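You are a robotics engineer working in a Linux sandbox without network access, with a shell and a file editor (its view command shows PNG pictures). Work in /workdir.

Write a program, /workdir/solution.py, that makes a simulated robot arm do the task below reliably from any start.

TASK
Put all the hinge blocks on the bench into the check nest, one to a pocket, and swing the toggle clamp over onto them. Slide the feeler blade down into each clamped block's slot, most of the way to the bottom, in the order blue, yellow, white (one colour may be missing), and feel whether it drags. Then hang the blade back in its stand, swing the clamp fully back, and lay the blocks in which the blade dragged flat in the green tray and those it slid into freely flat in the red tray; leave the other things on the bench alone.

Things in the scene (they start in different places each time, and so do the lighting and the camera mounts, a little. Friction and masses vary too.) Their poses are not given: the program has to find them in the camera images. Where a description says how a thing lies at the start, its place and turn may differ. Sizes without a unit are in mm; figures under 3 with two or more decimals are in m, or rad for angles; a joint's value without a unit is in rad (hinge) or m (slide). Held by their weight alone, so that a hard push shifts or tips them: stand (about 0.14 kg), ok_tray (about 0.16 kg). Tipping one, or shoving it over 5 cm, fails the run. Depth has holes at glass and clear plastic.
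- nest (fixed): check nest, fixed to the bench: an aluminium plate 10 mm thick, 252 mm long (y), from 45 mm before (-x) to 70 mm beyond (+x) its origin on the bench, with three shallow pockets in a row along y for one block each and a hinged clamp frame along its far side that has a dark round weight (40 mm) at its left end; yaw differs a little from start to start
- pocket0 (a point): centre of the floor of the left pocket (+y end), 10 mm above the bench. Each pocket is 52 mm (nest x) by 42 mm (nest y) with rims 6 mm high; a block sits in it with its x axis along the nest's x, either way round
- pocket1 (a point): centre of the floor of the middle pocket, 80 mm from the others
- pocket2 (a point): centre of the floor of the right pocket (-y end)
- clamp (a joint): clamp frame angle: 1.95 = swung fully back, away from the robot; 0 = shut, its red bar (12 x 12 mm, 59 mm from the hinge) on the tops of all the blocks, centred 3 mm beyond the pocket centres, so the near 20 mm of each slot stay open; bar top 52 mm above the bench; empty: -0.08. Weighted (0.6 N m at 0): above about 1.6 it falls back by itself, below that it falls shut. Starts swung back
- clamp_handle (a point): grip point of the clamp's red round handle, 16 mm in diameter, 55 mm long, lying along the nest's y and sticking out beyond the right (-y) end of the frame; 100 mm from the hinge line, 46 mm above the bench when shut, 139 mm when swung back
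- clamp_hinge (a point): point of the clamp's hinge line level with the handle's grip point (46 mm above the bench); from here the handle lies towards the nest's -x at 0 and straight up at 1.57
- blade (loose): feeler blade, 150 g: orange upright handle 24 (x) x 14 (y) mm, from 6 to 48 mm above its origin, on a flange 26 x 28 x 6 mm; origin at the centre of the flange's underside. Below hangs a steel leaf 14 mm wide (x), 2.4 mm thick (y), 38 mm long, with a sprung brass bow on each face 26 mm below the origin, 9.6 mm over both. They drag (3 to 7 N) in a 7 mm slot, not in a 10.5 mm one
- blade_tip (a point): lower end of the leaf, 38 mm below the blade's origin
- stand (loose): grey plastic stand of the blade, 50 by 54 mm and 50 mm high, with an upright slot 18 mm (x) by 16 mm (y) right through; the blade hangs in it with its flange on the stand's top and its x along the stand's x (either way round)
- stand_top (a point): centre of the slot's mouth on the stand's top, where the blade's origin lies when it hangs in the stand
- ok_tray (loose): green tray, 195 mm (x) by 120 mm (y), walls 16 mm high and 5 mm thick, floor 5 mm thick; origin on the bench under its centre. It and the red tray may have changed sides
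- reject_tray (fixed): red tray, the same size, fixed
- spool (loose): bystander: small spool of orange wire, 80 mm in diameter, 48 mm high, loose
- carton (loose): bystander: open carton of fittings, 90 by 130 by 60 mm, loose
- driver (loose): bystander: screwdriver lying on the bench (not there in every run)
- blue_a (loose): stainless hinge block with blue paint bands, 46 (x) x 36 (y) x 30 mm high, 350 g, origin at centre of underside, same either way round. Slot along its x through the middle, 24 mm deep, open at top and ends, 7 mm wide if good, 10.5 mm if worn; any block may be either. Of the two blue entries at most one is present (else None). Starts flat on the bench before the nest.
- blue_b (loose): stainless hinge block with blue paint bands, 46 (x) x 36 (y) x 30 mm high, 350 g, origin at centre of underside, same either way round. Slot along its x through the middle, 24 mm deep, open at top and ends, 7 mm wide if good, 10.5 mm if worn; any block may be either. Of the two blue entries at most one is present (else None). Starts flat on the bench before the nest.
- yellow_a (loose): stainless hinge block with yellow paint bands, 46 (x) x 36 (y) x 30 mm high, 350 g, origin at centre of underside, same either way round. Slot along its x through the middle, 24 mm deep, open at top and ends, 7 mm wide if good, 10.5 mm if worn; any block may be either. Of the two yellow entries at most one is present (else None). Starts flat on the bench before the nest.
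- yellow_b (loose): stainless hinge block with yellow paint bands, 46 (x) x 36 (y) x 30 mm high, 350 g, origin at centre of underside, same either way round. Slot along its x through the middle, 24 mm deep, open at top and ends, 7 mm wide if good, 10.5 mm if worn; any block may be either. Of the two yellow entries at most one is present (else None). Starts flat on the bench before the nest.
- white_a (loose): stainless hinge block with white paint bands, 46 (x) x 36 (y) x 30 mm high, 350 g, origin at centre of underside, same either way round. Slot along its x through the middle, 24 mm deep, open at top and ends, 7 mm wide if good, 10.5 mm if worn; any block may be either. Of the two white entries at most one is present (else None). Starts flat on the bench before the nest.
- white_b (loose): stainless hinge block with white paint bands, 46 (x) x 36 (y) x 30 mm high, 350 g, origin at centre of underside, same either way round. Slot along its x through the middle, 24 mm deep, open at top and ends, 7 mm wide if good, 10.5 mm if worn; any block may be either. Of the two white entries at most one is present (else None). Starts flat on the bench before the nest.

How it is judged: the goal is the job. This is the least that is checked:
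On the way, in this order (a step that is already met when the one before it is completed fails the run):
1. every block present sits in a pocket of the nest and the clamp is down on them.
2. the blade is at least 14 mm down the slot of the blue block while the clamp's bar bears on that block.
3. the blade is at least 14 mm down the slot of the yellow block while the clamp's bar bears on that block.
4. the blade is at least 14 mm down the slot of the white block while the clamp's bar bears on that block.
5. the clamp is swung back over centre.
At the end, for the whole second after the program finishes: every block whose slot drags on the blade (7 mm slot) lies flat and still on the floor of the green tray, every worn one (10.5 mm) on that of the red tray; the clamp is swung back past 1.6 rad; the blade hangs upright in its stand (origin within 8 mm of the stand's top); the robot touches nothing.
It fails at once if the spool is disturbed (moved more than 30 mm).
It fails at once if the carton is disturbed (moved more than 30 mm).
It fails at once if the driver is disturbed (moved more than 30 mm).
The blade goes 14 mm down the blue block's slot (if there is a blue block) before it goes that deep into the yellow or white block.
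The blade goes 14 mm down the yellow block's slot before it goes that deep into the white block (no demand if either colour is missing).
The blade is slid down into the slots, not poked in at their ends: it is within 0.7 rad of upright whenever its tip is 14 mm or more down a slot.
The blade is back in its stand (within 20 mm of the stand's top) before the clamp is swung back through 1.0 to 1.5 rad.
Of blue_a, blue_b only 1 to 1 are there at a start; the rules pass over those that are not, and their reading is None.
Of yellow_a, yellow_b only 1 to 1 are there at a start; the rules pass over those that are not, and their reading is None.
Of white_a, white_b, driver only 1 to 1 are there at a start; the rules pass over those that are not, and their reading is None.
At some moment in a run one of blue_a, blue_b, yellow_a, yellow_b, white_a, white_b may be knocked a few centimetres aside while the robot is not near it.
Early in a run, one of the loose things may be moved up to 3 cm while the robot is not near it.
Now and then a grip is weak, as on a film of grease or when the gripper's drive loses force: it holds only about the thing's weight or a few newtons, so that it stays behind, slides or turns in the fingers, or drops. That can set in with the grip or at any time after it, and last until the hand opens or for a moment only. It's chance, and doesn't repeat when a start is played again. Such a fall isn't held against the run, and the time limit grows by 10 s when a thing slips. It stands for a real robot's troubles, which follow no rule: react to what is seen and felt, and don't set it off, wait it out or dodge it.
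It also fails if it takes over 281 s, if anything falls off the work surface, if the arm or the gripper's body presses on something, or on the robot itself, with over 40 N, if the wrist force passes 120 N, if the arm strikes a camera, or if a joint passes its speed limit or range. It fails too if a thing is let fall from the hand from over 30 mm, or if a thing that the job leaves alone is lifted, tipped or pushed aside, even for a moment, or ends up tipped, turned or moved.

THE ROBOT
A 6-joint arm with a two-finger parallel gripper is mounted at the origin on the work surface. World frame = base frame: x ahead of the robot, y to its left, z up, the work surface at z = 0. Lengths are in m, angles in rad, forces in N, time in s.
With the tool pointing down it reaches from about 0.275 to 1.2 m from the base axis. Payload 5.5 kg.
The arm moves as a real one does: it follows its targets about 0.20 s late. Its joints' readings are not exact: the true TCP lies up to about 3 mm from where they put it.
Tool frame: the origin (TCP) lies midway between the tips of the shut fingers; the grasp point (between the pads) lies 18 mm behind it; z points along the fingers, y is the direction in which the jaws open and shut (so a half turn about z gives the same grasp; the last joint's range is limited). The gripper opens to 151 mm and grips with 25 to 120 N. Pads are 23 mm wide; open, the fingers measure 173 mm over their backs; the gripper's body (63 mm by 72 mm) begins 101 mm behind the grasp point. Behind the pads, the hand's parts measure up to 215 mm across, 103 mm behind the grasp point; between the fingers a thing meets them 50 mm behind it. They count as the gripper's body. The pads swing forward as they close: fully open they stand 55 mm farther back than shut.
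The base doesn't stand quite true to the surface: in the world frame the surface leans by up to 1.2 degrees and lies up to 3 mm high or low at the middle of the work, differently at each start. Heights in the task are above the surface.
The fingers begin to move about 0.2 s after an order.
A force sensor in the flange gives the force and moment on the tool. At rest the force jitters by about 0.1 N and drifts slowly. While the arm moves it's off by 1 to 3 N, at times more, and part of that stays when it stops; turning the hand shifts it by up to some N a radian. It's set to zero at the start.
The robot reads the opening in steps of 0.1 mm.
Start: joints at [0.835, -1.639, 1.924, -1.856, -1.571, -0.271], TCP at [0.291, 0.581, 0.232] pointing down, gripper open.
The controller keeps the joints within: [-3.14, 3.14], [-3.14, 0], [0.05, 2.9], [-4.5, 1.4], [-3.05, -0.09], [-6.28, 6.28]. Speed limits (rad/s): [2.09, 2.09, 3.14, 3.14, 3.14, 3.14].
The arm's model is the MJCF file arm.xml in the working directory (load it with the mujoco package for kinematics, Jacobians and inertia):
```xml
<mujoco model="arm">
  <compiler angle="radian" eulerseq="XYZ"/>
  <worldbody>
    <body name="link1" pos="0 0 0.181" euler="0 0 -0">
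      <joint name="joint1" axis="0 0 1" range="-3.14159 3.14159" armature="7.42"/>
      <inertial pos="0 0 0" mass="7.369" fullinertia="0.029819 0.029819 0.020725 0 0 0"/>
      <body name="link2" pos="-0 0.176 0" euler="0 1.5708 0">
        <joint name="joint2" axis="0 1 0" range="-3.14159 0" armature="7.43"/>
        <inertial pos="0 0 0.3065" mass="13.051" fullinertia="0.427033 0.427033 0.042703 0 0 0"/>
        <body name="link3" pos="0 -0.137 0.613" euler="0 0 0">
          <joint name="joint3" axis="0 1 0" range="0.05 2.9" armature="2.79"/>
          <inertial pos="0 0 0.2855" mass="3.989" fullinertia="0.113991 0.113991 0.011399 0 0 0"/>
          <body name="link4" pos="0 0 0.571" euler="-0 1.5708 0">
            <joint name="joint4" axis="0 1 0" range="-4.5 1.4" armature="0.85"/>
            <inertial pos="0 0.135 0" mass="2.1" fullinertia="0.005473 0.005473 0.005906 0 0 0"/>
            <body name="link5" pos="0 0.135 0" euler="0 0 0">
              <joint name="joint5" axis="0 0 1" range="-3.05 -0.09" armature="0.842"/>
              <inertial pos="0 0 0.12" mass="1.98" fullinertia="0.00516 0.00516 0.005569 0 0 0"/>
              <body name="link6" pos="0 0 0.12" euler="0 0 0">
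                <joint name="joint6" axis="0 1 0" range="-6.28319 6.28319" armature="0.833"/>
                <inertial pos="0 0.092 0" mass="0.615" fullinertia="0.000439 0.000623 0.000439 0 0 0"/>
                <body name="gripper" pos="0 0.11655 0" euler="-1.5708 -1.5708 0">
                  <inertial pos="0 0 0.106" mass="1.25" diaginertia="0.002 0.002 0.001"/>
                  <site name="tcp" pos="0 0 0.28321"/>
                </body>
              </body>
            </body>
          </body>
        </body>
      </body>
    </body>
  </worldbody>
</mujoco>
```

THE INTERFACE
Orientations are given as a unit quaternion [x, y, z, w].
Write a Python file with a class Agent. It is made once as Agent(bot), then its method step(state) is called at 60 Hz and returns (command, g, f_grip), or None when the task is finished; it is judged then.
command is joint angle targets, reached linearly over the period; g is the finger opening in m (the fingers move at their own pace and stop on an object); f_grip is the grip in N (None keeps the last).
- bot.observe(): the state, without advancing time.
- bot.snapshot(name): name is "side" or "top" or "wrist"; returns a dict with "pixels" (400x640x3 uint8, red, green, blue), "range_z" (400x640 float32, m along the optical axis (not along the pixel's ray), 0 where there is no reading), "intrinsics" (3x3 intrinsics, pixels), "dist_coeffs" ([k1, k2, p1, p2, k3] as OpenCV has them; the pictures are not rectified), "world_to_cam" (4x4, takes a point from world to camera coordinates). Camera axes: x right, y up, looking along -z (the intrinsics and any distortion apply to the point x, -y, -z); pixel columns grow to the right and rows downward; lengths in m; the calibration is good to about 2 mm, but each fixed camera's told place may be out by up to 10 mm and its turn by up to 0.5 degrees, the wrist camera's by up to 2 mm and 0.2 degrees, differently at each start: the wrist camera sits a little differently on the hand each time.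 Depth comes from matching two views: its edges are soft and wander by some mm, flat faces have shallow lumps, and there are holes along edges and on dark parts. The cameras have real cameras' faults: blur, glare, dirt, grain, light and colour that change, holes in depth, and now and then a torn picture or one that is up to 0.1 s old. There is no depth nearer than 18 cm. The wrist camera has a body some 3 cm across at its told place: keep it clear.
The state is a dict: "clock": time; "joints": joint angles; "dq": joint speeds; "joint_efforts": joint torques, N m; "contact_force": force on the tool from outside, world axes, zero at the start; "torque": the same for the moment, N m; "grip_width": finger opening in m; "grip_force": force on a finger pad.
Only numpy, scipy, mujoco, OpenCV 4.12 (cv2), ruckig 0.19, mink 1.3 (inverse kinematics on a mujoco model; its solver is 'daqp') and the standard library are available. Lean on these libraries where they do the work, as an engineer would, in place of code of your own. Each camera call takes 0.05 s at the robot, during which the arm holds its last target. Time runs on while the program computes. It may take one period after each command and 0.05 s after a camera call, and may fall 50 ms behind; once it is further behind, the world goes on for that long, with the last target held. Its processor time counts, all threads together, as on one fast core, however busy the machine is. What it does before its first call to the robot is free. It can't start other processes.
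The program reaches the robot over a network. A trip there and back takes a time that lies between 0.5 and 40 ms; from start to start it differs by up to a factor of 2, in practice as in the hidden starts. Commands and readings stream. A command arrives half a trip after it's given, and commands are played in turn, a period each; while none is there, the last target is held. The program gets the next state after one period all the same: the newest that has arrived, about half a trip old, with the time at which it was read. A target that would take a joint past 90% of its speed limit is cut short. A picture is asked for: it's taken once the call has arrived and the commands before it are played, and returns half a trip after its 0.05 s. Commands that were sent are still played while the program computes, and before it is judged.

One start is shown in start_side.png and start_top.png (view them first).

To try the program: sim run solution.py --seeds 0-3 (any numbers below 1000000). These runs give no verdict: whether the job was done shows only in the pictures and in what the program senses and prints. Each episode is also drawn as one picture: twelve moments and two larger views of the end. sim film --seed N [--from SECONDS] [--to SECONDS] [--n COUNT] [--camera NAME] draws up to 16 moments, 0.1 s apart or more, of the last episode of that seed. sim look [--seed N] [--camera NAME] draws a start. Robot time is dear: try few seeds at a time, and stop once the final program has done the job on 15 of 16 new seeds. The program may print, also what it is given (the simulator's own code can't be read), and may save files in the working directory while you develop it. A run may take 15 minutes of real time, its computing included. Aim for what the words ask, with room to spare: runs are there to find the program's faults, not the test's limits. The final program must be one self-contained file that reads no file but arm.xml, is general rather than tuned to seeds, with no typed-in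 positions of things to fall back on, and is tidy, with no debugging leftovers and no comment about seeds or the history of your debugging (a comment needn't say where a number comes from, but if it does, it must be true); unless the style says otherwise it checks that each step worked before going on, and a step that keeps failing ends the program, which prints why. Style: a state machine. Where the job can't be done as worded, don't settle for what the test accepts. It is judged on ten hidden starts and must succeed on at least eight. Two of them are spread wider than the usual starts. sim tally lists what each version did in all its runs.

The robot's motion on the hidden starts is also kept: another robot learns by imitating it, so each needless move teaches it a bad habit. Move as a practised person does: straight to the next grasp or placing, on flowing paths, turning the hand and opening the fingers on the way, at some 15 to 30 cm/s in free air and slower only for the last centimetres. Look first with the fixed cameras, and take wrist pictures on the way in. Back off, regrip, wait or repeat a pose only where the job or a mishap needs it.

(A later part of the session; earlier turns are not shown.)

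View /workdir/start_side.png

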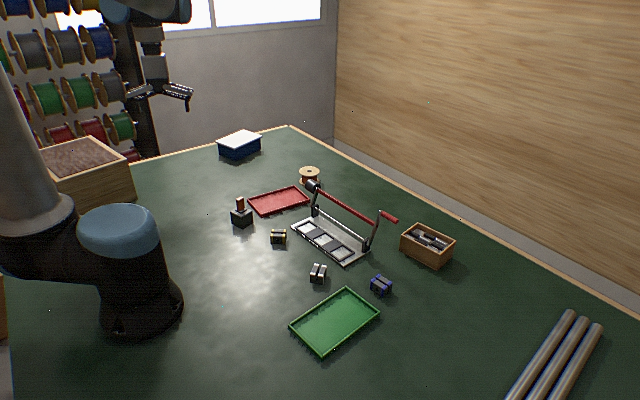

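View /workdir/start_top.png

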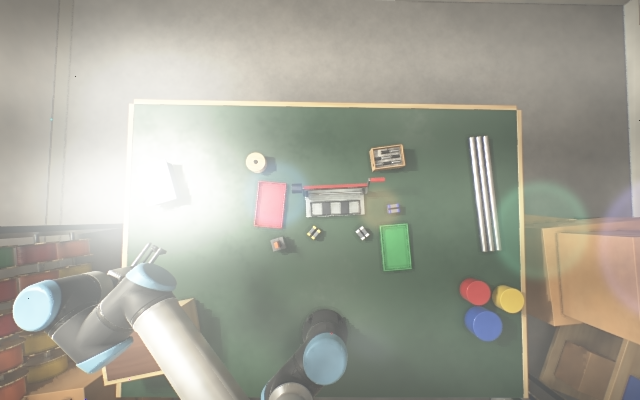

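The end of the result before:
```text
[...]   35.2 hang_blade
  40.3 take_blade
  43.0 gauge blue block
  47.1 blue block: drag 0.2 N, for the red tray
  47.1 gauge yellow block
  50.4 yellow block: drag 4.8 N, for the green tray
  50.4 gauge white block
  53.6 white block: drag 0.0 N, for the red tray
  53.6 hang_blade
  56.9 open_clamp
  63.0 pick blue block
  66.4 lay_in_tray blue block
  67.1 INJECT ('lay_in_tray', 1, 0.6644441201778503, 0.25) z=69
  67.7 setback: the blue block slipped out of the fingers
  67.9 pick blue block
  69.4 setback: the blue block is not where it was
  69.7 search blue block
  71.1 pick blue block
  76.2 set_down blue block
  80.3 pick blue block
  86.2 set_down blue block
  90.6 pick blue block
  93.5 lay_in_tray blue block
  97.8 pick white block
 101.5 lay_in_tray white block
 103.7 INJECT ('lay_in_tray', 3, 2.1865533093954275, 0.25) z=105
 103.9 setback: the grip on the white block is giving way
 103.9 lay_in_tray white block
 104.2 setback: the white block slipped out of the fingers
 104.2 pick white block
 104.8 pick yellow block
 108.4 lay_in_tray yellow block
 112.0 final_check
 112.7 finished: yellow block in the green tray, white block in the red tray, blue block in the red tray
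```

```bash
cd /workdir; export OPENBLAS_NUM_THREADS=1; python dev/t7.py h_335:14.5 h_335:19 h_335:40 h_7654:31.5 h_7654:35.5; sed -n '/12.6 setb/,/41.0/p' data/h_335.txt; python dev/an.py h_7654 c 31 40
```

View /workdir/pics/a.png

View /workdir/pics/b.png

```text
pick blue block 13.4917
pick blue block 19.0917
gauge blue block 39.6917
take_blade 31.2833
take_blade 35.8333
  12.6 setback: the blue block slipped out of the fingers
  12.8 pick blue block
       plane [ 0.9   1.19 -1.58] -0.80 [-0.42 -0.57 -0.37]
       tray 0.87 [ 5.56 -3.01 -0.  ] -0.01
  16.4 set_down blue block
       plane [-0.3   1.52 -0.79] -0.51 [ 0.07 -0.01  0.03]
  18.6 pick blue block
       plane [ 0.22  1.18 -0.44] 0.02 [ 0.41 -0.03  2.51]
       blade 0.78 [ 0.25 -0.81 50.  ] -0.01
  20.2 seat blue block
       plane [ 1.04  1.2  -0.51] 0.40 [ 0.54 -0.49 -1.79]
       held 0.67 -0.70 [-0.1  -0.   10.18] [-0.  0. 10.] 0.03
       plane [ 0.63  1.19 -0.89] -0.25 [ 0.05 -0.01  0.03]
  23.0 pick white block
       plane [-0.01 -3.49  0.63] 1.15 [-0.18 -0.65 -2.06]
  26.3 seat white block
       plane [ 0.86  0.32 -0.99] -0.44 [ 0.17  0.64 -2.08]
       held 0.79 -0.20 [-0.09  0.   10.06] [-0.  0. 10.] 0.04
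       plane [ 0.96  0.61 -0.84] -0.22 [ 0.02 -0.01 -0.01]
  29.3 shut_clamp
       plane [ 1.41 -5.09 -0.34] 0.94 [ 0.5  -0.52 -1.55]
       handle 1.95 0.74 [ 1.1   1.63 -1.4 ]
       plane [ 1.33 -4.72 -1.66] -0.71 [ 0.02  0.01 -0.02]
       handle 0.00 0.81 [ 0.52  1.26 -0.24]
  34.8 take_blade
       plane [ 1.37  1.89 -0.97] 0.06 [-0.22  0.57 -2.04]
       blade 0.77 [ 1.01 -0.2  50.  ] -0.01
  38.2 gauge blue block
       plane [ 0.68  1.21 -0.89] -0.22 [ 0.53  0.09 -1.67]
       held 0.65 -0.57 [ 0.83  0.   10.49] [ 0.  0. 10.] 0.01
       seated 0.66 [ 0.09 -0.28  0.  ] 0.00
       seated 0.82 [-1.48  1.09  0.  ] -0.00
       seated 0.76 [-0.68  0.72  0.  ] -0.00
  41.0 setback: the leaf was stopped 0 mm down the slot
```

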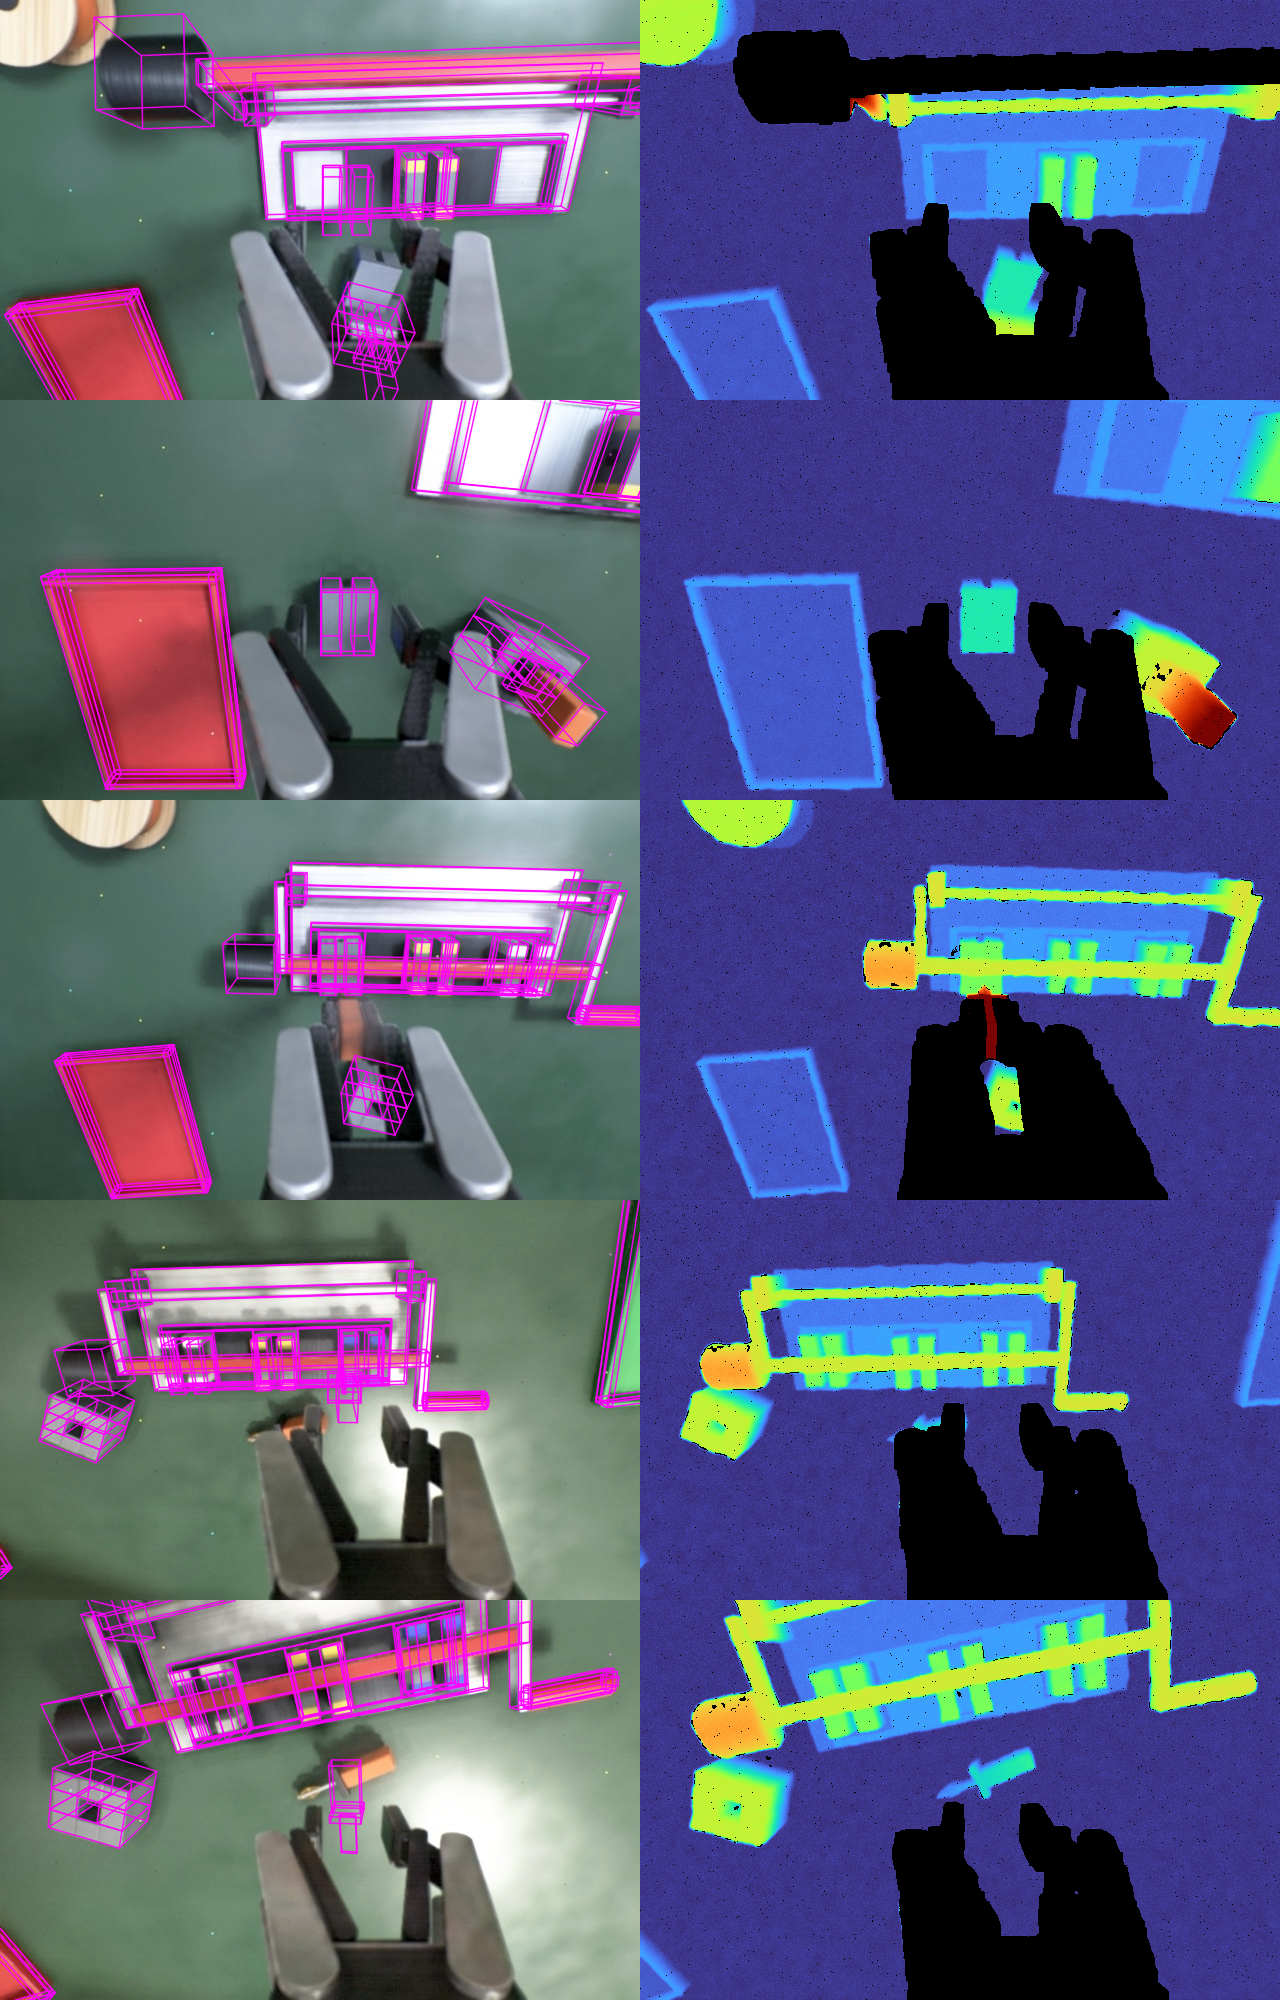

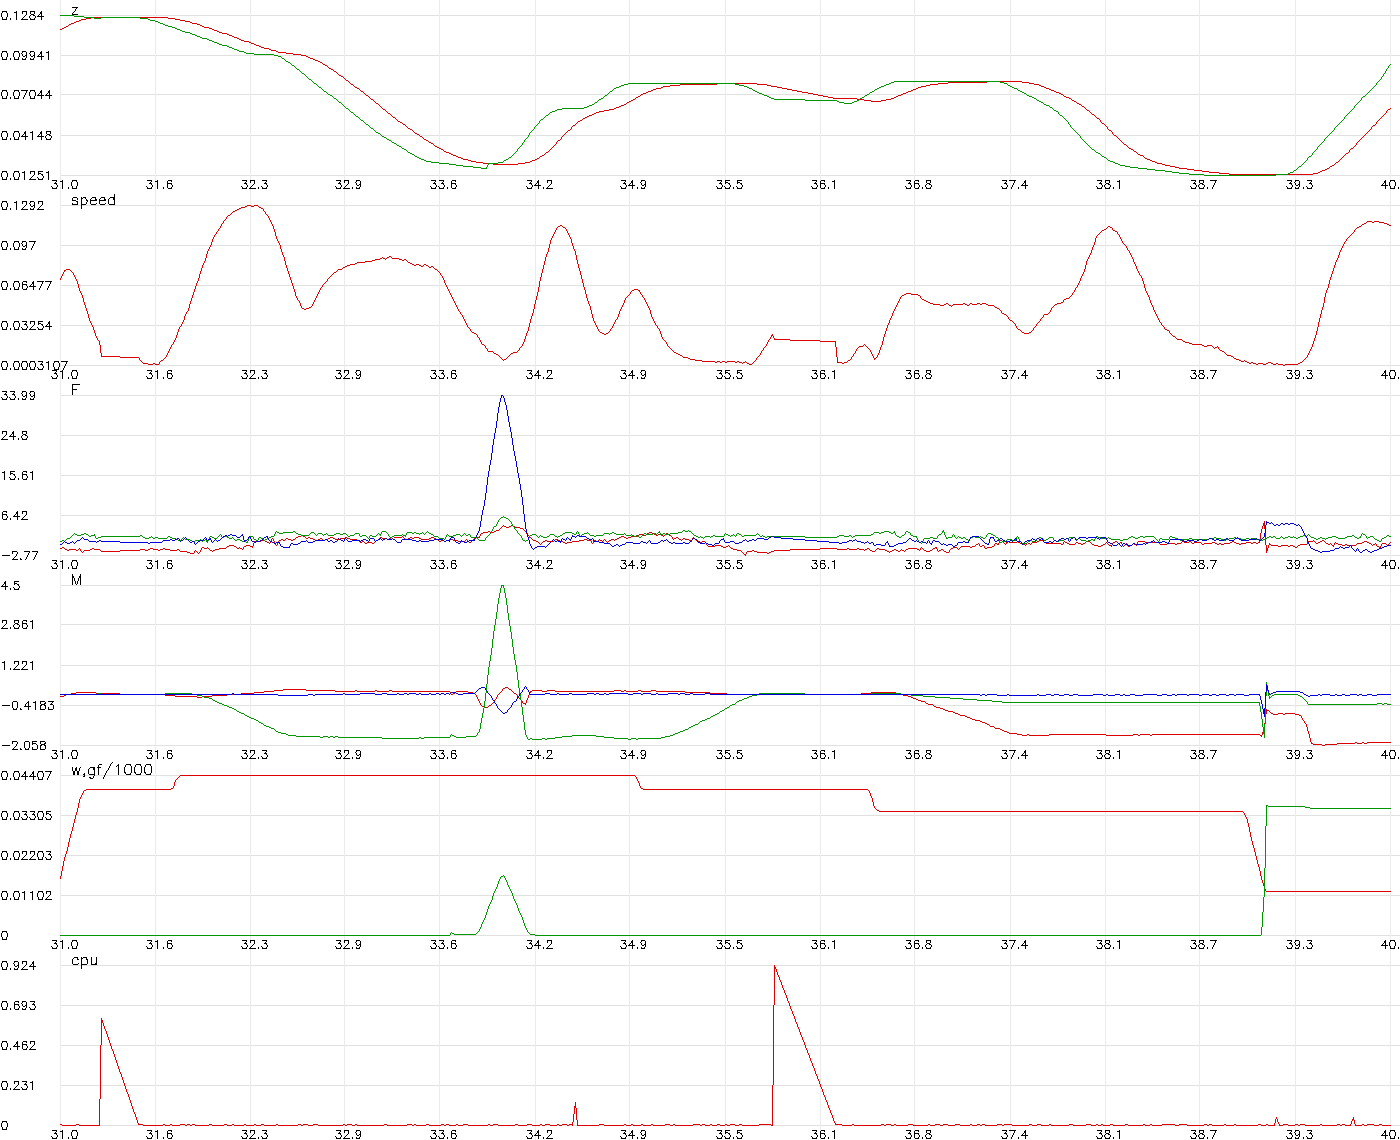

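```bash
cd /workdir/dev; python - <<'E'
from ed import *
rep("return T if patch.quality(T) > 0.66 and is_level(view, T) else None","return T if patch.quality(T) > 0.66 and is_level(view, T) and is_slot_up(patch, T) else None")
rep('''def is_level(''','''def is_slot_up(patch, T):
    return patch.cost(T) < patch.cost(T @ pose(z=BLOCK_HEIGHT) @ DOWN)


def is_level(''')
rep("        if patch.quality(T) < 0.55:\n            return False\n        block.pose = T","        if patch.quality(T) < 0.5 or not is_slot_up(patch, T):\n            return False\n        block.pose = T")
rep(''' / MM,
                 (inv(self.arm.bench) @ tool - self.arm.tool)[:3, 3] / MM)''',''' / MM)''')
rep('''    def scenery(self''','''    def look_for(self, is_there):
        """A wrist view that passes a test, or None. A faulty picture is given a second chance."""
        return next(filter(is_there, (self.look('wrist') for _ in range(2))), None)

    def scenery(self''')
between("    def pick(self","    def seat(",'''    def pick(self, block):
        scene = self.scene
        yield from self.hover_over(block, 0.056)
        if block.place == 'dropped':
            self.refit_light_things(self.look('wrist'))
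        view = self.look_for(lambda view: self.resight(view, block, 0.045, any_way_up=True))
        if view is None:
            block.place = 'lost'
            if not block.tints:
                scene.blocks.remove(block)
                self.discover(self.look('wrist'))
            raise Setback(f'the {block.name} is not where it was')
        if block not in scene.misplaced():
            return
        for other in scene.blocks:
            if other is not block and other.place == 'bench' and self.has_changed(view, BLOCK, other.pose, other):
                self.resight(view, other, 0.05)
        if distance(scene.stand, block.pose) < 0.15:
            self.glance_at_stand(view)
        yield from self.take(block)

''')
rep('''        view = self.look('wrist')
        if blade.place == 'dropped':
            self.refit_light_things(view)
        if not self.sight_blade(view, 0.05):''','''        if blade.place == 'dropped':
            self.refit_light_things(self.look('wrist'))
        if not self.look_for(lambda view: self.sight_blade(view, 0.05)):''')
rep('''            raise Setback(f'there is no room for the fingers round the {thing.name}')
''','''            raise Setback(f'there is no room for the fingers round the {thing.name}')
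        change = to_coordinates(grasp.tool) - arm.goal
        if np.hypot(*change[:2]) > 0.02 or abs(change[3]) > 0.6:
            self.say(f'the {thing.name} has moved: looking again from straight above it')
            return
''')
rep('''        view = yield from self.release()
        self.resight(view, block, 0.02, any_way_up=True)
        if block.place != 'pocket':
            raise Setback('the block does not sit in its pocket')
        for other in scene.blocks:
            other.drags = None
''','''        yield from self.release()
        view = self.look_for(lambda view: self.resight(view, block, 0.02, any_way_up=True))
        if block.place != 'pocket':
            raise Setback('the block does not sit in its pocket')
''')
rep('''        view = yield from self.release()
        if not self.sight_blade(view, 0.02) or scene.blade.place != 'stand':
            scene.blade.place = 'bench'
''','''        yield from self.release()
        self.look_for(lambda view: self.sight_blade(view, 0.02))
        if scene.blade.place != 'stand':
''')
rep('''        view = yield from self.release()
        self.resight(view, block, 0.02, any_way_up=True)
''','''        yield from self.release()
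        self.look_for(lambda view: self.resight(view, block, 0.02, any_way_up=True))
''')
rep('''        """Open the fingers, and take a picture as they come clear."""
''','')
rep("""arm.opening - 0.005, 1.5)
        return self.look('wrist')""","""arm.opening - 0.005, 1.5)""")
rep('''    def shut_clamp(self):
''','''    def shut_clamp(self):
        for block in self.scene.blocks:
            block.drags = None
''')
rep('''            if needed and not self.refit_seated(view, other):
''','''            if needed and not (self.refit_seated(view, other) or self.refit_seated(self.look('wrist'), other)):
''')
between("    def sight_handle(",None,'''    def sight_handle(self, expected):
        """See whether the clamp is shut or back; returns its pose as fitted to the handle."""
        scene = self.scene
        for _ in range(2):
            view = self.look('wrist')
            for angle in sorted((0.0, CLAMP_BACK), key=lambda angle: angle != expected):
                T = clamp_pose(scene.nest, angle)
                patch = Patch(view, HANDLE, T, self.scenery(view, CLAMP) + [(CLAMP_FRAME, T)])
                fitted = patch.fit(T, (X, Y, Z), (4, 3, 2, 0))
                self.dbg('handle', angle, patch.quality(fitted), (inv(scene.nest) @ fitted - inv(scene.nest) @ T)[:3, 3] / MM)
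                if patch.quality(fitted) > 0.3 and np.linalg.norm((fitted - T)[:3, 3]) < 0.012:
                    scene.clamp = angle
                    return fitted
        raise Setback('the handle of the clamp is not to be seen')
''')
rep("self.sight_handle(self.look('wrist'), start)","self.sight_handle(start)")
rep("        view = self.look('wrist')\n        yield from self.lift_off()\n        self.sight_handle(view, end)","        self.sight_handle(end)\n        yield from self.lift_off()")
between("CLAMP = Shape(","POCKETS",'''CLAMP_FRAME = Shape((-65, -53, -134, 134, -6, 6), (-106, 6, -135, -127, -6, 6), (-65, 6, 127, 135, -6, 6),
                    (-79, -39, 135, 174, -20, 20))
CLAMP = Shape(*CLAMP_FRAME.boxes, *HANDLE.boxes)

''')
# trays
between("    def tray(self, red)","    @property\n    def tall",'''    def trays(self):
        """The trays by colour, from their low step above the bench and their hue against it."""
        found = {}
        for name, sign in (('red', 1), ('green', -1)):
            evidence = []
            for grid, hue in zip(self.grids, self.hues):
                low = grid.known & (grid.height < 0.02)
                for other in found.values():
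                    low &= ~grid.covered([(TRAY, other)], 0.0)
                weight = cv2.blur(np.float32(low), (61, 61)) + 1e-6
                rise = grid.height - cv2.blur(grid.height * low, (61, 61)) / weight
                tint = sign * (hue - np.median(hue[low]))
                evidence.append(low * (np.clip(rise / 0.003 - 0.7, -1, 1) + np.clip(tint / 0.04 - 1, -1, 1)) / 2)
            T, score = self.match(TRAY, evidence, half_circle(20))
            if score > 0.05:
                found[name] = T
        return found

''')
rep('''    def erase(self, bodies, margin):
        mask = np.zeros''','''    def erase(self, bodies, margin):
        self.known &= ~self.covered(bodies, margin)

    def covered(self, bodies, margin):
        mask = np.zeros''')
rep("        self.known &= mask == 0\n","        return mask > 0\n")
between("        scene.trays = {'green'","        scene.bystanders","        scene.trays = overview.trays()\n")
between("    def lay_in_tray(","        for other in scene.blocks:\n            if other.place == name",'''    def lay_in_tray(self, block):
        scene, name = self.scene, block.tray
        if name not in scene.trays:
            self.find_tray(name)
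        above = scene.tray_place_for(block, self.arm.tool) @ pose(z=HOVER + 0.011)
        leg = yield from self.set_off(self.tool_for(scene.trays[name] @ above))
        if name not in scene.trays_seen:
            yield from self.until(lambda: leg.remaining < 0.6)
            self.refit_tray(self.look('wrist'), name, 0.06)
        yield from self.arrive(self.tool_for(scene.trays[name] @ above))
        view = self.look_for(lambda view: self.refit_tray(view, name, 0.0) or self.refit_tray(view, name, 0.06))
        if view is None:
            del scene.trays[name]
            scene.trays_seen.discard(name)
            yield from self.travel(self.tool_for(scene.nest @ pose(-0.12, 0, 0.06)))
            raise Setback(f'the {name} tray is not where it seemed to be')
        self.refit_held(view)
        if self.is_held_awkwardly():
            raise Setback('the block has turned in the fingers')
''')
rep('''    def refit_tray(self''','''    def find_tray(self, name):
        """Look for a tray afresh with the fixed cameras."""
        overview = Overview([self.look('top'), self.look('side')])
        overview.erase(nest_bodies(inv(self.overview_shift) @ self.scene.nest, CLAMP_BACK), 0.012)
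        trays = overview.trays()
        if name not in trays:
            raise Setback(f'the {name} tray is not to be seen')
        self.scene.trays[name] = self.overview_shift @ trays[name]

    def refit_tray(self''')
rep('''        if patch.quality(T) < 0.62:
            return False
''','''        colours = view.around(T[:3, 3], 0.06, 0.02)[1]
        if patch.quality(T) < 0.62 or len(colours) == 0:
            return False
        redness = np.median(colours[:, 0].astype(int) - colours[:, 1])
        if redness * (1 if name == 'red' else -1) < -20:
            return False
''')
E
cd ..; dev/build.sh i dev/inj2.py; sed -n '/^# -* job/,$p' solution.py
```

```text
# -------------------------------------------------------------------------------- job

COLOURS = {'blue': 0.4, 'yellow': -0.35, 'white': -0.04}      # in gauging order, with their tints
MAX_SETBACKS = 5        # in one state with one thing
MAX_VISITS = 10         # to one state with one thing
GRIP = 35               # N; the pads slide well before a jam could overload the wrist
MAX_TILT = 1.15         # of the hand from pointing down
HOVER = 0.018           # the hand sinks to this height over a thing while the last picture is taken
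LEAF_X = -14 * MM       # where the leaf enters the slots, from the pocket centres
BOWS_IN = 15.5 * MM     # depth of the leaf's tip from which the bows are well inside
STROKE = 21 * MM        # depth of the leaf's tip in a slot that is 24 mm deep
DRAG_LIMIT = 1.7        # N; a good slot drags with 3 N or more
TRAY_PLACES = [pose(x * MM, 0, TRAY_FLOOR) for x in (-58, 0, 58)]


class Setback(Exception):
    """A step did not work; what was learnt is in the scene, and the machine chooses anew."""


class Abort(Exception):
    """The job cannot be finished."""


@dataclass(eq=False)
class Thing:
    """A block or the blade. `place` is 'bench', 'hand', 'dropped', 'lost', or where it has been put."""
    shape: Shape
    pose: np.ndarray
    place: str = 'bench'
    colour: str = ''
    rough_tint: float = 0.0
    tints: list = field(default_factory=list)     # from wrist pictures
    drags: bool | None = None

    @property
    def name(self):
        return 'blade' if self.shape is BLADE else f'{self.colour} block'

    @property
    def tray(self):
        return 'green' if self.drags else 'red'


@dataclass
class Grasp:
    tool: np.ndarray
    width: float
    opening: float
    cost: float


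class Scene:
    """What is known about the things on the bench."""

    def __init__(self, nest, stand):
        self.nest, self.clamp, self.stand = nest, CLAMP_BACK, stand
        self.blade = Thing(BLADE, stand @ STAND_TOP, 'stand')
        self.blocks, self.trays = [], {}
        self.trays_seen = set()
        self.bystanders = np.zeros((0, 3))

    def bodies(self, *left_out):
        """All things as (shape, pose), but for those in the hand, lost, or left out by shape or by name."""
        bodies = [*nest_bodies(self.nest, self.clamp), (STAND, self.stand)]
        bodies += [(TRAY, T) for name, T in self.trays.items() if name not in left_out]
        bodies += [(thing.shape, thing.pose) for thing in (self.blade, *self.blocks)
                   if thing.place not in ('hand', 'lost') and thing not in left_out]
        return [body for body in bodies if body[0] not in left_out]

    def obstacles(self, *left_out):
        return np.vstack([self.bystanders, *(apply(T, shape.samples) for shape, T in self.bodies(*left_out))])

    def pocket_of(self, T):
        """The pocket in which a block at this pose is seated, or None."""
        for k, pocket in enumerate(POCKETS):
            local = inv(self.nest @ pocket) @ T
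            if (np.abs(local[:2, 3]).max() < 0.009 and abs(local[2, 3]) < 0.003 and lean_of(T) < 0.06
                    and abs(wrap(yaw_of(local), np.pi)) < 0.25):
                return k
        return None

    def note_block(self, block, T, view):
        block.pose, block.place = T, 'bench'
        if self.pocket_of(T) is not None:
            block.place = 'pocket'
        for name, tray in self.trays.items():
            if (lean_of(T) < 0.06 and abs(T[2, 3] - TRAY_FLOOR) < 0.003
                    and np.all(np.abs((inv(tray) @ T)[:2, 3]) < TRAY.size[:2] / 2)):
                block.place = name
        tint = block_tint(view, T)
        if tint is not None:
            block.tints.append(tint)
        if all(other.drags is None for other in self.blocks):
            self.name_colours()

    def name_colours(self):
        tints = [np.mean(block.tints or [block.rough_tint]) for block in self.blocks]
        misfit = np.subtract.outer(tints, list(COLOURS.values())) ** 2
        for row, column in zip(*linear_sum_assignment(misfit)):
            self.blocks[row].colour = list(COLOURS)[column]

    def in_gauging_order(self):
        return sorted(self.blocks, key=lambda block: list(COLOURS).index(block.colour))

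    def ungauged(self):
        return [block for block in self.in_gauging_order() if block.drags is None]

    def misplaced(self):
        """The blocks that are not yet in a pocket or, once all are gauged, in their tray."""
        return [block for block in self.blocks if block.place != ('pocket' if self.ungauged() else block.tray)]

    def ready_to_gauge(self):
        return self.ungauged() and not self.misplaced() and self.clamp != CLAMP_BACK

    def pocket_for(self, block):
        """The free pocket that makes the carrying and the blade's round the shortest."""
        blocks, pockets = self.in_gauging_order(), [self.nest @ pocket for pocket in POCKETS]

        def length(choice):
            if any(b.place == 'pocket' and self.pocket_of(b.pose) != k for b, k in zip(blocks, choice)):
                return np.inf
            stops = [self.stand, *(pockets[k] for k in choice), self.stand]
            return (sum(distance(a, b) for a, b in zip(stops, stops[1:]))
                    + 2 * sum(distance(b.pose, pockets[k]) for b, k in zip(blocks, choice))
                    + sum(b.place == 'bench' and distance(b.pose, pockets[choice[blocks.index(block)]]) < 0.06
                          for b in blocks))

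        return min(itertools.permutations(range(3), len(blocks)), key=length)[blocks.index(block)]

    def tray_place_for(self, block, near):
        """The free place in a block's tray that is nearest to a pose, in the tray's frame."""
        tray = self.trays[block.tray]
        others = np.vstack([np.ones((1, 3))] + [apply(b.pose, BLOCK.samples) for b in self.blocks if b.place != 'hand'])
        room = Shape((-23, 23, -38, 38, 0, 50))
        places = TRAY_PLACES + [pose(x * MM, y * MM, TRAY_FLOOR) for x in (-62, -30, 0, 30, 62) for y in (-14, 14)]

        def cost(k):
            crowding = max(0.0, 0.005 - room.gap(tray @ places[k], others).min())
            return 1000 * crowding + (k >= len(TRAY_PLACES)) + distance(tray @ places[k], near)

        return places[min(range(len(places)), key=cost)]

    def free_spots(self, near):
        """Clear places on the bench before the nest, the roomy and near ones first."""
        obstacles = self.obstacles()
        spots = [self.nest @ pose(x, y) for x in (-0.2, -0.16, -0.12) for y in np.arange(-0.2, 0.21, 0.04)]

        def cost(spot):
            room = np.linalg.norm(obstacles[:, :2] - spot[:2, 3], axis=1).min()
            return 10 * max(0.0, 0.085 - room) + distance(spot, near)

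        return sorted(spots, key=cost)[:10]


class Agent:
    """The state machine. Each state is a generator that yields once per control period."""

    def __init__(self, bot):
        self.bot, self.arm = bot, Arm()
        self.rays, self.scene = {}, None
        self.camera_in_tool = None
        self.camera_offsets = []
        self.overview_shift = np.eye(4)
        self.held, self.in_hand, self.held_width = None, None, 0.0
        self.squeezes = deque(maxlen=20)
        self.last_gauged = None
        self.approached = self.checked = False
        self.visits, self.setbacks = Counter(), Counter()
        self.machine = self.run()

    def step(self, state):
        self.arm.sense(state)
        if next(self.machine, 'done') == 'done':
            return None
        return self.arm.command()

    def say(self, text):
        print(f'{self.arm.state["clock"]:6.1f} s  {text}')

    # ---- the machine

    def run(self):
        try:
            while transition := self.next_state():
                state, *things = transition
                title = ' '.join([state.__name__, *(thing.name for thing in things)])
                self.say(title)
                self.visits[title] += 1
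                if self.visits[title] > MAX_VISITS:
                    raise Abort(f'{title} keeps coming round without getting anywhere')
                try:
                    yield from state(*things)
                except Setback as setback:
                    self.say(f'setback: {setback}')
                    self.setbacks[title] += 1
                    if self.setbacks[title] > MAX_SETBACKS:
                        raise Abort(f'{title} keeps failing: {setback}')
                    yield from self.brake()
            self.say('finished: ' + ', '.join(f'{b.name} in the {b.place} tray' for b in self.scene.blocks))
        except Abort as reason:
            self.say(f'giving up: {reason}')
            yield from self.brake()

    def next_state(self):
        """The transitions: the state that the scene calls for, with the thing it works on."""
        scene = self.scene
        if scene is None:
            return self.survey,
        if not self.approached:
            return self.approach,
        blade, ungauged, misplaced = scene.blade, scene.ungauged(), scene.misplaced()
        if self.held and self.is_held_awkwardly():
            return self.set_down, self.held
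        if self.held is blade:
            if scene.ready_to_gauge() and self.blade_is_straight():
                return self.gauge, ungauged[0]
            return self.hang_blade,
        if self.held:
            return (self.seat if ungauged else self.lay_in_tray), self.held
        if blade.place == 'lost':
            return self.search, blade
        if blade.place != 'stand' or scene.ready_to_gauge():
            return self.take_blade,
        if scene.clamp != CLAMP_BACK:
            return self.open_clamp,
        if misplaced:
            block = min(misplaced, key=self.effort_to_pick)
            return (self.search if block.place == 'lost' else self.pick), block
        if ungauged:
            return self.shut_clamp,
        return None if self.checked else (self.final_check,)

    def is_held_awkwardly(self):
        if self.held.shape is BLOCK:
            return lean_of(DOWN @ self.in_hand) > 0.35
        by_the_leaf = inv(self.in_hand)[2, 3] < 0
        return by_the_leaf or lean_of(DOWN @ self.in_hand) > MAX_TILT or not self.can_hang(self.in_hand)

    def blade_is_straight(self):
        """Whether the blade is held well enough to gauge with; if not, it is hung up and taken anew."""
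        return lean_of(DOWN @ self.in_hand) < 0.15 and abs(self.in_hand[1, 1]) > 0.9 and self.in_hand[2, 3] < 0.028

    def effort_to_pick(self, block):
        if block.place in ('lost', 'dropped') or lean_of(block.pose) > 0.1 and self.plan_grasp(block):
            return -1.0
        grasp = self.plan_grasp(block)
        return distance(block.pose, self.arm.tool) + 0.02 * grasp.cost if grasp else 10.0

    # ---- states

    def survey(self):
        """Find everything roughly with the fixed cameras."""
        self.arm.opening = 0.06
        self.camera_in_tool = inv(self.arm.tool) @ inv(np.array(self.bot.snapshot('wrist')['world_to_cam']))
        overview = Overview([self.look('top'), self.look('side')])
        nest = overview.nest()
        if nest is None:
            raise Setback('the nest is not to be seen')
        overview.erase(nest_bodies(nest, CLAMP_BACK), 0.012)
        stand = overview.stand()
        if stand is None:
            raise Setback('the stand is not to be seen')
        overview.erase([(STAND, stand)], 0.006)
        scene = Scene(nest, stand)
        scene.trays = overview.trays()
        scene.bystanders = overview.tall_points()
        for rough in [T for T in overview.blocks() if (inv(nest) @ T)[0, 3] < 0.08][:3]:
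            T, tint = overview.block_details(rough, scene.bodies())
            scene.blocks.append(Thing(BLOCK, T, rough_tint=tint))
        scene.name_colours()
        if not scene.blocks:
            raise Setback('no block is to be seen')
        self.scene = scene
        yield

    def approach(self):
        """Set off for the blocks, and put the rough scene right with a wrist picture on the way."""
        arm, scene = self.arm, self.scene
        first = min(scene.blocks, key=lambda block: distance(block.pose, arm.tool))
        over = scene.nest @ pose(-0.11, (inv(scene.nest) @ first.pose)[1, 3], 0.2) @ DOWN
        leg = arm.head_for(over)
        yield from self.until(lambda: leg.remaining < 0.5)
        view = self.look('wrist', relevel=True)
        rough = scene.nest
        T, _ = (grid := local_grid(view, apply(rough, NEST.centre), 0.19, 0.004)).match(
            NEST, grid.between(0.005, 0.02), yaw_of(rough) + np.array([-0.08, -0.04, 0, 0.04, 0.08]), 0.05)
        scene.nest = T
        yield from self.wait(0.05)
        if not self.refit_nest(view, (6, 4, 3, 2, 0)):
            scene.nest = rough
            raise Setback('the nest is not where it seemed to be')
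        self.overview_shift = pose(*(scene.nest - rough)[:2, 3])
        scene.trays = {name: self.overview_shift @ T for name, T in scene.trays.items()}
        scene.bystanders = apply(self.overview_shift, scene.bystanders)
        for thing in (*scene.blocks, scene.blade):
            thing.pose = self.overview_shift @ thing.pose
        scene.stand = self.overview_shift @ scene.stand
        self.approached = True
        yield from self.glance_around(view)

    def pick(self, block):
        scene = self.scene
        yield from self.hover_over(block, 0.056)
        if block.place == 'dropped':
            self.refit_light_things(self.look('wrist'))
        view = self.look_for(lambda view: self.resight(view, block, 0.045, any_way_up=True))
        if view is None:
            block.place = 'lost'
            if not block.tints:
                scene.blocks.remove(block)
                self.discover(self.look('wrist'))
            raise Setback(f'the {block.name} is not where it was')
        if block not in scene.misplaced():
            return
        for other in scene.blocks:
            if other is not block and other.place == 'bench' and self.has_changed(view, BLOCK, other.pose, other):
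                self.resight(view, other, 0.05)
        if distance(scene.stand, block.pose) < 0.15:
            self.glance_at_stand(view)
        yield from self.take(block)

    def seat(self, block):
        """Carry the block to a pocket and lower it in."""
        scene = self.scene
        pocket = POCKETS[scene.pocket_for(block)]
        yield from self.travel(self.tool_for(scene.nest @ pocket @ pose(z=HOVER + 0.006)))
        view = self.look('wrist')
        self.refit_held(view)
        self.refit_nest(view)
        if self.is_held_awkwardly():
            raise Setback('the block has turned in the fingers')
        yield from self.lower(self.tool_for(scene.nest @ pocket), 0.006)
        yield from self.release()
        view = self.look_for(lambda view: self.resight(view, block, 0.02, any_way_up=True))
        if block.place != 'pocket':
            raise Setback('the block does not sit in its pocket')
        yield from self.lift_off()
< truncated lines 338-740 >
...(f'the {thing.name} slipped out of the fingers')
        if sinking and faltering:
            self.squeezes.clear()
            raise Setback(f'the grip on the {thing.name} is giving way')

    def until(self, condition, timeout=8.0):
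        for _ in range(round(timeout / DT)):
            if condition():
                return
            yield from self.tick()

    def wait(self, seconds):
        yield from self.until(lambda: False, seconds)

    def brake(self):
        while self.arm.legs and self.arm.pace > 0:
            self.arm.pace -= DT / 0.25
            yield
        self.arm.halt()

    def back_off(self, z):
        self.arm.halt()
        self.arm.base[Z] = self.arm.actual[Z]
        self.arm.head_for_height(z)
        yield from self.until(lambda: not self.arm.legs)

    def fingers_stop(self):
        widths = deque(maxlen=5)
        yield from self.wait(0.25)
        yield from self.until(lambda: widths.append(self.arm.width) or len(widths) == 5 and np.ptp(widths) < 0.0003, 2)

    def clear_height(self, obstacles, start, end):
        """Lowest TCP height at which the hand and its load pass between two sets of coordinates."""
        hang = max(0.0, apply(self.in_hand, self.held.shape.corners)[:, 2].max()) if self.held else 0.0
        if not any(is_tilted(from_coordinates(c)) for c in (start, end)):
            return clear_height(obstacles, start, end, hang)
        way = np.linspace(start, end, 8)
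        way[:, Z] = clear_height(obstacles, start, end, 0.08 if self.held else 0.03)
        while min(hand_gap(from_coordinates(c), 0.03, 0.066, obstacles) for c in way) < 0.015:
            way[:, Z] += 0.03
        return way[0, Z]

    def set_off(self, tool):
        """Rise as high as the way needs, and start across as soon as the hand is clear."""
        arm, target = self.arm, to_coordinates(tool)
        obstacles, start = self.scene.obstacles(), arm.goal
        span = np.linalg.norm((target - start)[:2])
        if span < 0.008 and np.linalg.norm((target - start)[3:]) < 0.1:
            return arm.head_for(tool)
        needed = max(self.clear_height(obstacles, begin, target) for begin in (start, arm.now))
        cruise = max(needed + 0.006, target[Z] + min(0.03, 0.18 * span))
        if cruise > start[Z]:
            arm.head_for_height(cruise)
        nearby = start + (target - start) * min(1.0, 0.04 / max(span, 1e-6))
        needed = max(self.clear_height(obstacles, start, nearby) - 0.008, needed - 0.04)
        yield from self.until(lambda: arm.now[Z] >= min(needed, arm.goal[Z] - 0.001))
        leg = arm.head_for(tool, keep_height=True)
        if cruise < start[Z] - 0.01:
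            arm.head_for_height(cruise, min(0.2, (start[Z] - cruise) / leg.remaining * 1.5))
        return leg

    def arrive(self, tool):
        """Curve down to a pose; returns when the hand is straight above it and still sinking."""
        arm, target, obstacles = self.arm, to_coordinates(tool), self.scene.obstacles()
        arm.head_for(tool, keep_height=True)
        drop = target[Z] - arm.goal[Z]
        descent = Leg.straight(np.eye(6)[Z] * drop, np.clip(abs(drop) / 0.6, 0.01, 0.22))
        tilted = is_tilted(tool) or is_tilted(arm.tool)

        def may_descend():
            if arm.remaining < 0.2:
                return True
            return (not tilted and arm.remaining < descent.remaining - 0.35
                    and self.clear_height(obstacles, arm.now, target) < target[Z] + 0.012)

        def lined_up():
            return np.all(np.abs(arm.actual - target) < [0.002, 0.002, 0.03, 0.03, 0.02, 0.02])

        yield from self.until(may_descend)
        arm.add(descent)
        yield from self.until(lined_up, 3.0)

    def travel(self, tool, opening=None):
        """Go to a pose. The fingers widen at once, but narrow only when they are clear."""
        if opening:
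            self.arm.opening = max(self.arm.opening, opening)
        yield from self.set_off(tool)
        if opening:
            self.arm.opening = opening
        yield from self.arrive(tool)
        if opening:
            yield from self.until(lambda: self.arm.width > opening - 0.005, 1.0)

    # ---- seeing

    def look(self, name, relevel=False):
        shot = self.bot.snapshot(name)
        if name not in self.rays:
            self.rays[name] = pixel_rays(shot)
        camera = inv(np.array(shot['world_to_cam']))
        if name != 'wrist':
            return View(shot, self.rays[name], inv(self.arm.bench) @ camera)
        tool = camera @ inv(self.camera_in_tool)
        camera = tool @ pose(y=-np.mean(self.camera_offsets or [0.0])) @ self.camera_in_tool
        view = View(shot, self.rays[name], inv(self.arm.bench) @ camera)
        if relevel:
            self.arm.relevel(view.plane)
            view = View(shot, self.rays[name], inv(self.arm.bench) @ camera)
        else:
            self.arm.relevel([0, 0, np.clip(view.plane @ [*self.arm.actual[:2], 1], -0.002, 0.002)])
        view.hide_hand(view.camera @ inv(camera) @ tool, self.arm.width)
        return view

    def look_for(self, is_there):
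        """A wrist view that passes a test, or None. A faulty picture is given a second chance."""
        return next(filter(is_there, (self.look('wrist') for _ in range(2))), None)

    def scenery(self, view, *left_out):
        load = [(self.held.shape, view.tool @ self.in_hand)] if self.held and self.held not in left_out else []
        return self.scene.bodies(*left_out) + load

    def refit_nest(self, view, blurs=(3, 2, 0)):
        scene = self.scene
        if view.share_seen(NEST, scene.nest) < 0.25:
            return False
        patch = Patch(view, NEST, scene.nest, self.scenery(view, NEST), stride=2)
        T = patch.fit(scene.nest, FLAT, blurs)
        if patch.quality(T) < 0.7:
            return False
        scene.nest = T
        return True

    def refit_held(self, view, suspect=False):
        """Measure how the load sits in the hand; returns whether it has clearly shifted there.

        Changes within the noise are passed over unless the grip is suspect. The jaws centre
        the load, so a block's apparent place across them calibrates the camera.
        """
        thing, expected = self.held, view.tool @ self.in_hand
        scenery = self.scenery(view, thing)
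        freedoms = (X, Y, Z, RX + np.argmax(np.abs(self.in_hand[1, :3])))
        patch = Patch(view, thing.shape, expected, scenery, stride=2)
        T = patch.fit(expected, freedoms, (3, 2, 0, 0))
        if patch.quality(T) < 0.55 or lean_of(inv(expected) @ T) > 0.1:
            patch = Patch(view, thing.shape, expected, scenery, margin=0.03, stride=2)
            pivot = pose(z=-0.012)
            guesses = [view.tool @ pivot @ pose(z=slide) @ turn([0, pitch, 0]) @ inv(pivot) @ self.in_hand
                       for slide in np.arange(0, 0.031, 0.006) for pitch in np.arange(-0.75, 0.8, 0.15)]
            guesses = [T, *sorted(guesses, key=patch.cost)[:3]]
            T = min((patch.fit(guess, freedoms) for guess in guesses), key=patch.cost)
        seen = inv(view.tool) @ T
        off_centre = apply(seen, thing.shape.centre)[1]
        seen = pose(y=-off_centre) @ seen
        turned = np.linalg.norm(Rotation.from_matrix((seen @ inv(self.in_hand))[:3, :3]).as_rotvec())
        slid = np.linalg.norm((seen - self.in_hand)[:3, 3])
        if patch.quality(T) < 0.4:
            return False
        if suspect or slid > 0.002 or turned > (0.1 if thing.shape is BLOCK else 0.06):
            self.in_hand = seen
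        elif thing.shape is BLOCK:
            self.camera_offsets.append(np.mean(self.camera_offsets or [0.0]) + off_centre)
            view.shift(view.tool @ pose(y=-off_centre) @ inv(view.tool))
        return slid > 0.003 or turned > 0.1

    def check_blade(self, view):
        """A gauging counts only if the blade has kept its place in the fingers since."""
        if self.refit_held(view) and self.last_gauged:
            self.doubt_last_gauging()
            raise Setback('the blade has shifted in the fingers')
        self.last_gauged = None

    def doubt_last_gauging(self):
        if self.last_gauged:
            self.last_gauged.drags, self.last_gauged = None, None

    def resight(self, view, block, radius, any_way_up=False):
        scenery = self.scenery(view, block)
        T = flat_block(view, block.pose, radius, scenery)
        if T is None and any_way_up:
            T = any_pose(view, BLOCK, BLOCK_BODY, block.pose, radius + 0.04, scenery)
        if T is not None:
            self.scene.note_block(block, T, view)
        return T is not None

    def refit_seated(self, view, block):
        patch = Patch(view, BLOCK, block.pose, self.scenery(view, block))
        T = patch.fit(block.pose, FLAT, (2, 1, 0))
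        if patch.quality(T) < 0.5 or not is_slot_up(patch, T):
            return False
        block.pose = T
        return True

    def has_changed(self, view, shape, T, *left_out):
        """Whether a thing's place is in plain view and does not show it as it is known."""
        if view.share_seen(shape, T) < 0.75:
            return False
        return Patch(view, shape, T, self.scenery(view, *left_out), stride=2).quality(T) < 0.55

    def glance_around(self, view):
        """Bring the loose blocks and the stand up to date from a picture, while the arm moves on."""
        scene = self.scene
        for block in [block for block in scene.blocks if block.place == 'bench']:
            unseen = not block.tints and view.share_seen(BLOCK, block.pose) > 0.6
            if unseen or self.has_changed(view, BLOCK, block.pose, block):
                self.resight(view, block, 0.05)
                yield from self.wait(2 * DT)
        self.discover(view)
        yield from self.wait(2 * DT)
        self.glance_at_stand(view)

    def discover(self, view):
        """Take in a block that the fixed cameras have missed, unless it is a known one that has moved."""
        blocks = self.scene.blocks
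        T = flat_block(view, view.tool, 0.25, self.scenery(view)) if len(blocks) < 3 else None
        if T is None:
            return
        moved = [block for block in blocks if block.place in ('bench', 'lost') and distance(block.pose, T) < 0.1
                 and Patch(view, BLOCK, block.pose, self.scenery(view, block)).quality(block.pose) < 0.4]
        if not moved:
            blocks.append(Thing(BLOCK, T))
        self.scene.note_block((moved or blocks)[-1], T, view)

    def sight_blade(self, view, radius):
        """Find the blade: in its stand if it is there, else any way up."""
        blade = self.scene.blade
        if distance(blade.pose, self.scene.stand) < radius and self.sight_blade_in_stand(view):
            return True
        T = any_pose(view, BLADE, BLADE_HANDLE, blade.pose, radius + 0.06, self.scenery(view, blade))
        if T is not None:
            blade.pose, blade.place = T, 'bench'
        return T is not None

    def sight_blade_in_stand(self, view):
        scene, blade = self.scene, self.scene.blade
        scenery = self.scenery(view, blade, STAND)
        grid = local_grid(view, scene.stand[:3, 3], 0.09, 0.003)
        grid.erase(scenery, 0.002)
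        rough, _ = grid.match(STAND, grid.between(0.042, 0.11), half_circle(12)[:6], 0.05)
        patch = Patch(view, STAND_WITH_BLADE, rough, scenery, margin=0.015, stride=2)
        guesses = [patch.fit(T, FLAT, (4, 3, 2)) for T in (rough, rough @ QUARTER_TURN)]
        stand = patch.fit(min(guesses, key=patch.cost), FLAT, (2, 1))
        if patch.quality(stand) < 0.5:
            return False
        patch = Patch(view, BLADE, stand @ STAND_TOP, scenery + [(STAND, stand)])
        T = patch.fit(stand @ STAND_TOP, FLAT, (2, 1, 0))
        if patch.quality(T) < 0.55:
            return False
        scene.stand, blade.pose, blade.place = stand, T, 'stand'
        return True

    def glance_at_stand(self, view):
        """Note how the stand stands, so that the hand can keep clear of it and turn to suit it."""
        if self.has_changed(view, STAND_WITH_BLADE, self.scene.stand, STAND, BLADE):
            self.sight_blade_in_stand(view)

    def refit_light_things(self, view):
        """A falling thing may have shoved a tray or the stand."""
        scene = self.scene
        for name, T in scene.trays.items():
            if view.share_seen(TRAY, T) > 0.35:
                self.refit_tray(view, name, 0.05)
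        if scene.blade.place == 'stand':
            self.glance_at_stand(view)
        elif view.share_seen(STAND, scene.stand) > 0.5:
            self.refit_stand(view)

    def refit_stand(self, view):
        scene = self.scene
        patch = Patch(view, STAND, scene.stand, self.scenery(view, STAND), stride=2)
        T = patch.fit(scene.stand, FLAT, (6, 4, 2, 0))
        if patch.quality(T) > 0.6:
            scene.stand = T

    def find_tray(self, name):
        """Look for a tray afresh with the fixed cameras."""
        overview = Overview([self.look('top'), self.look('side')])
        overview.erase(nest_bodies(inv(self.overview_shift) @ self.scene.nest, CLAMP_BACK), 0.012)
        trays = overview.trays()
        if name not in trays:
            raise Setback(f'the {name} tray is not to be seen')
        self.scene.trays[name] = self.overview_shift @ trays[name]

    def refit_tray(self, view, name, radius):
        scene = self.scene
        T = scene.trays[name]
        scenery = self.scenery(view, name)
        if radius:
            grid = local_grid(view, T[:3, 3], radius + 0.12, 0.004)
            grid.erase(scenery, 0.004)
            T, _ = grid.match(TRAY, grid.between(0.0025, 0.02), yaw_of(T) + np.linspace(-0.3, 0.3, 9), radius)
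        patch = Patch(view, TRAY, T, scenery, margin=0.02, stride=3)
        T = patch.fit(T, FLAT, (8, 8, 4, 2) if radius else (6, 3, 2))
        colours = view.around(T[:3, 3], 0.06, 0.02)[1]
        if patch.quality(T) < 0.62 or len(colours) == 0:
            return False
        redness = np.median(colours[:, 0].astype(int) - colours[:, 1])
        if redness * (1 if name == 'red' else -1) < -20:
            return False
        scene.trays[name] = T
        scene.trays_seen.add(name)
        return True

    def sight_handle(self, expected):
        """See whether the clamp is shut or back; returns its pose as fitted to the handle."""
        scene = self.scene
        for _ in range(2):
            view = self.look('wrist')
            for angle in sorted((0.0, CLAMP_BACK), key=lambda angle: angle != expected):
                T = clamp_pose(scene.nest, angle)
                patch = Patch(view, HANDLE, T, self.scenery(view, CLAMP) + [(CLAMP_FRAME, T)])
                fitted = patch.fit(T, (X, Y, Z), (4, 3, 2, 0))
                if patch.quality(fitted) > 0.3 and np.linalg.norm((fitted - T)[:3, 3]) < 0.012:
                    scene.clamp = angle
                    return fitted
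        raise Setback('the handle of the clamp is not to be seen')
```

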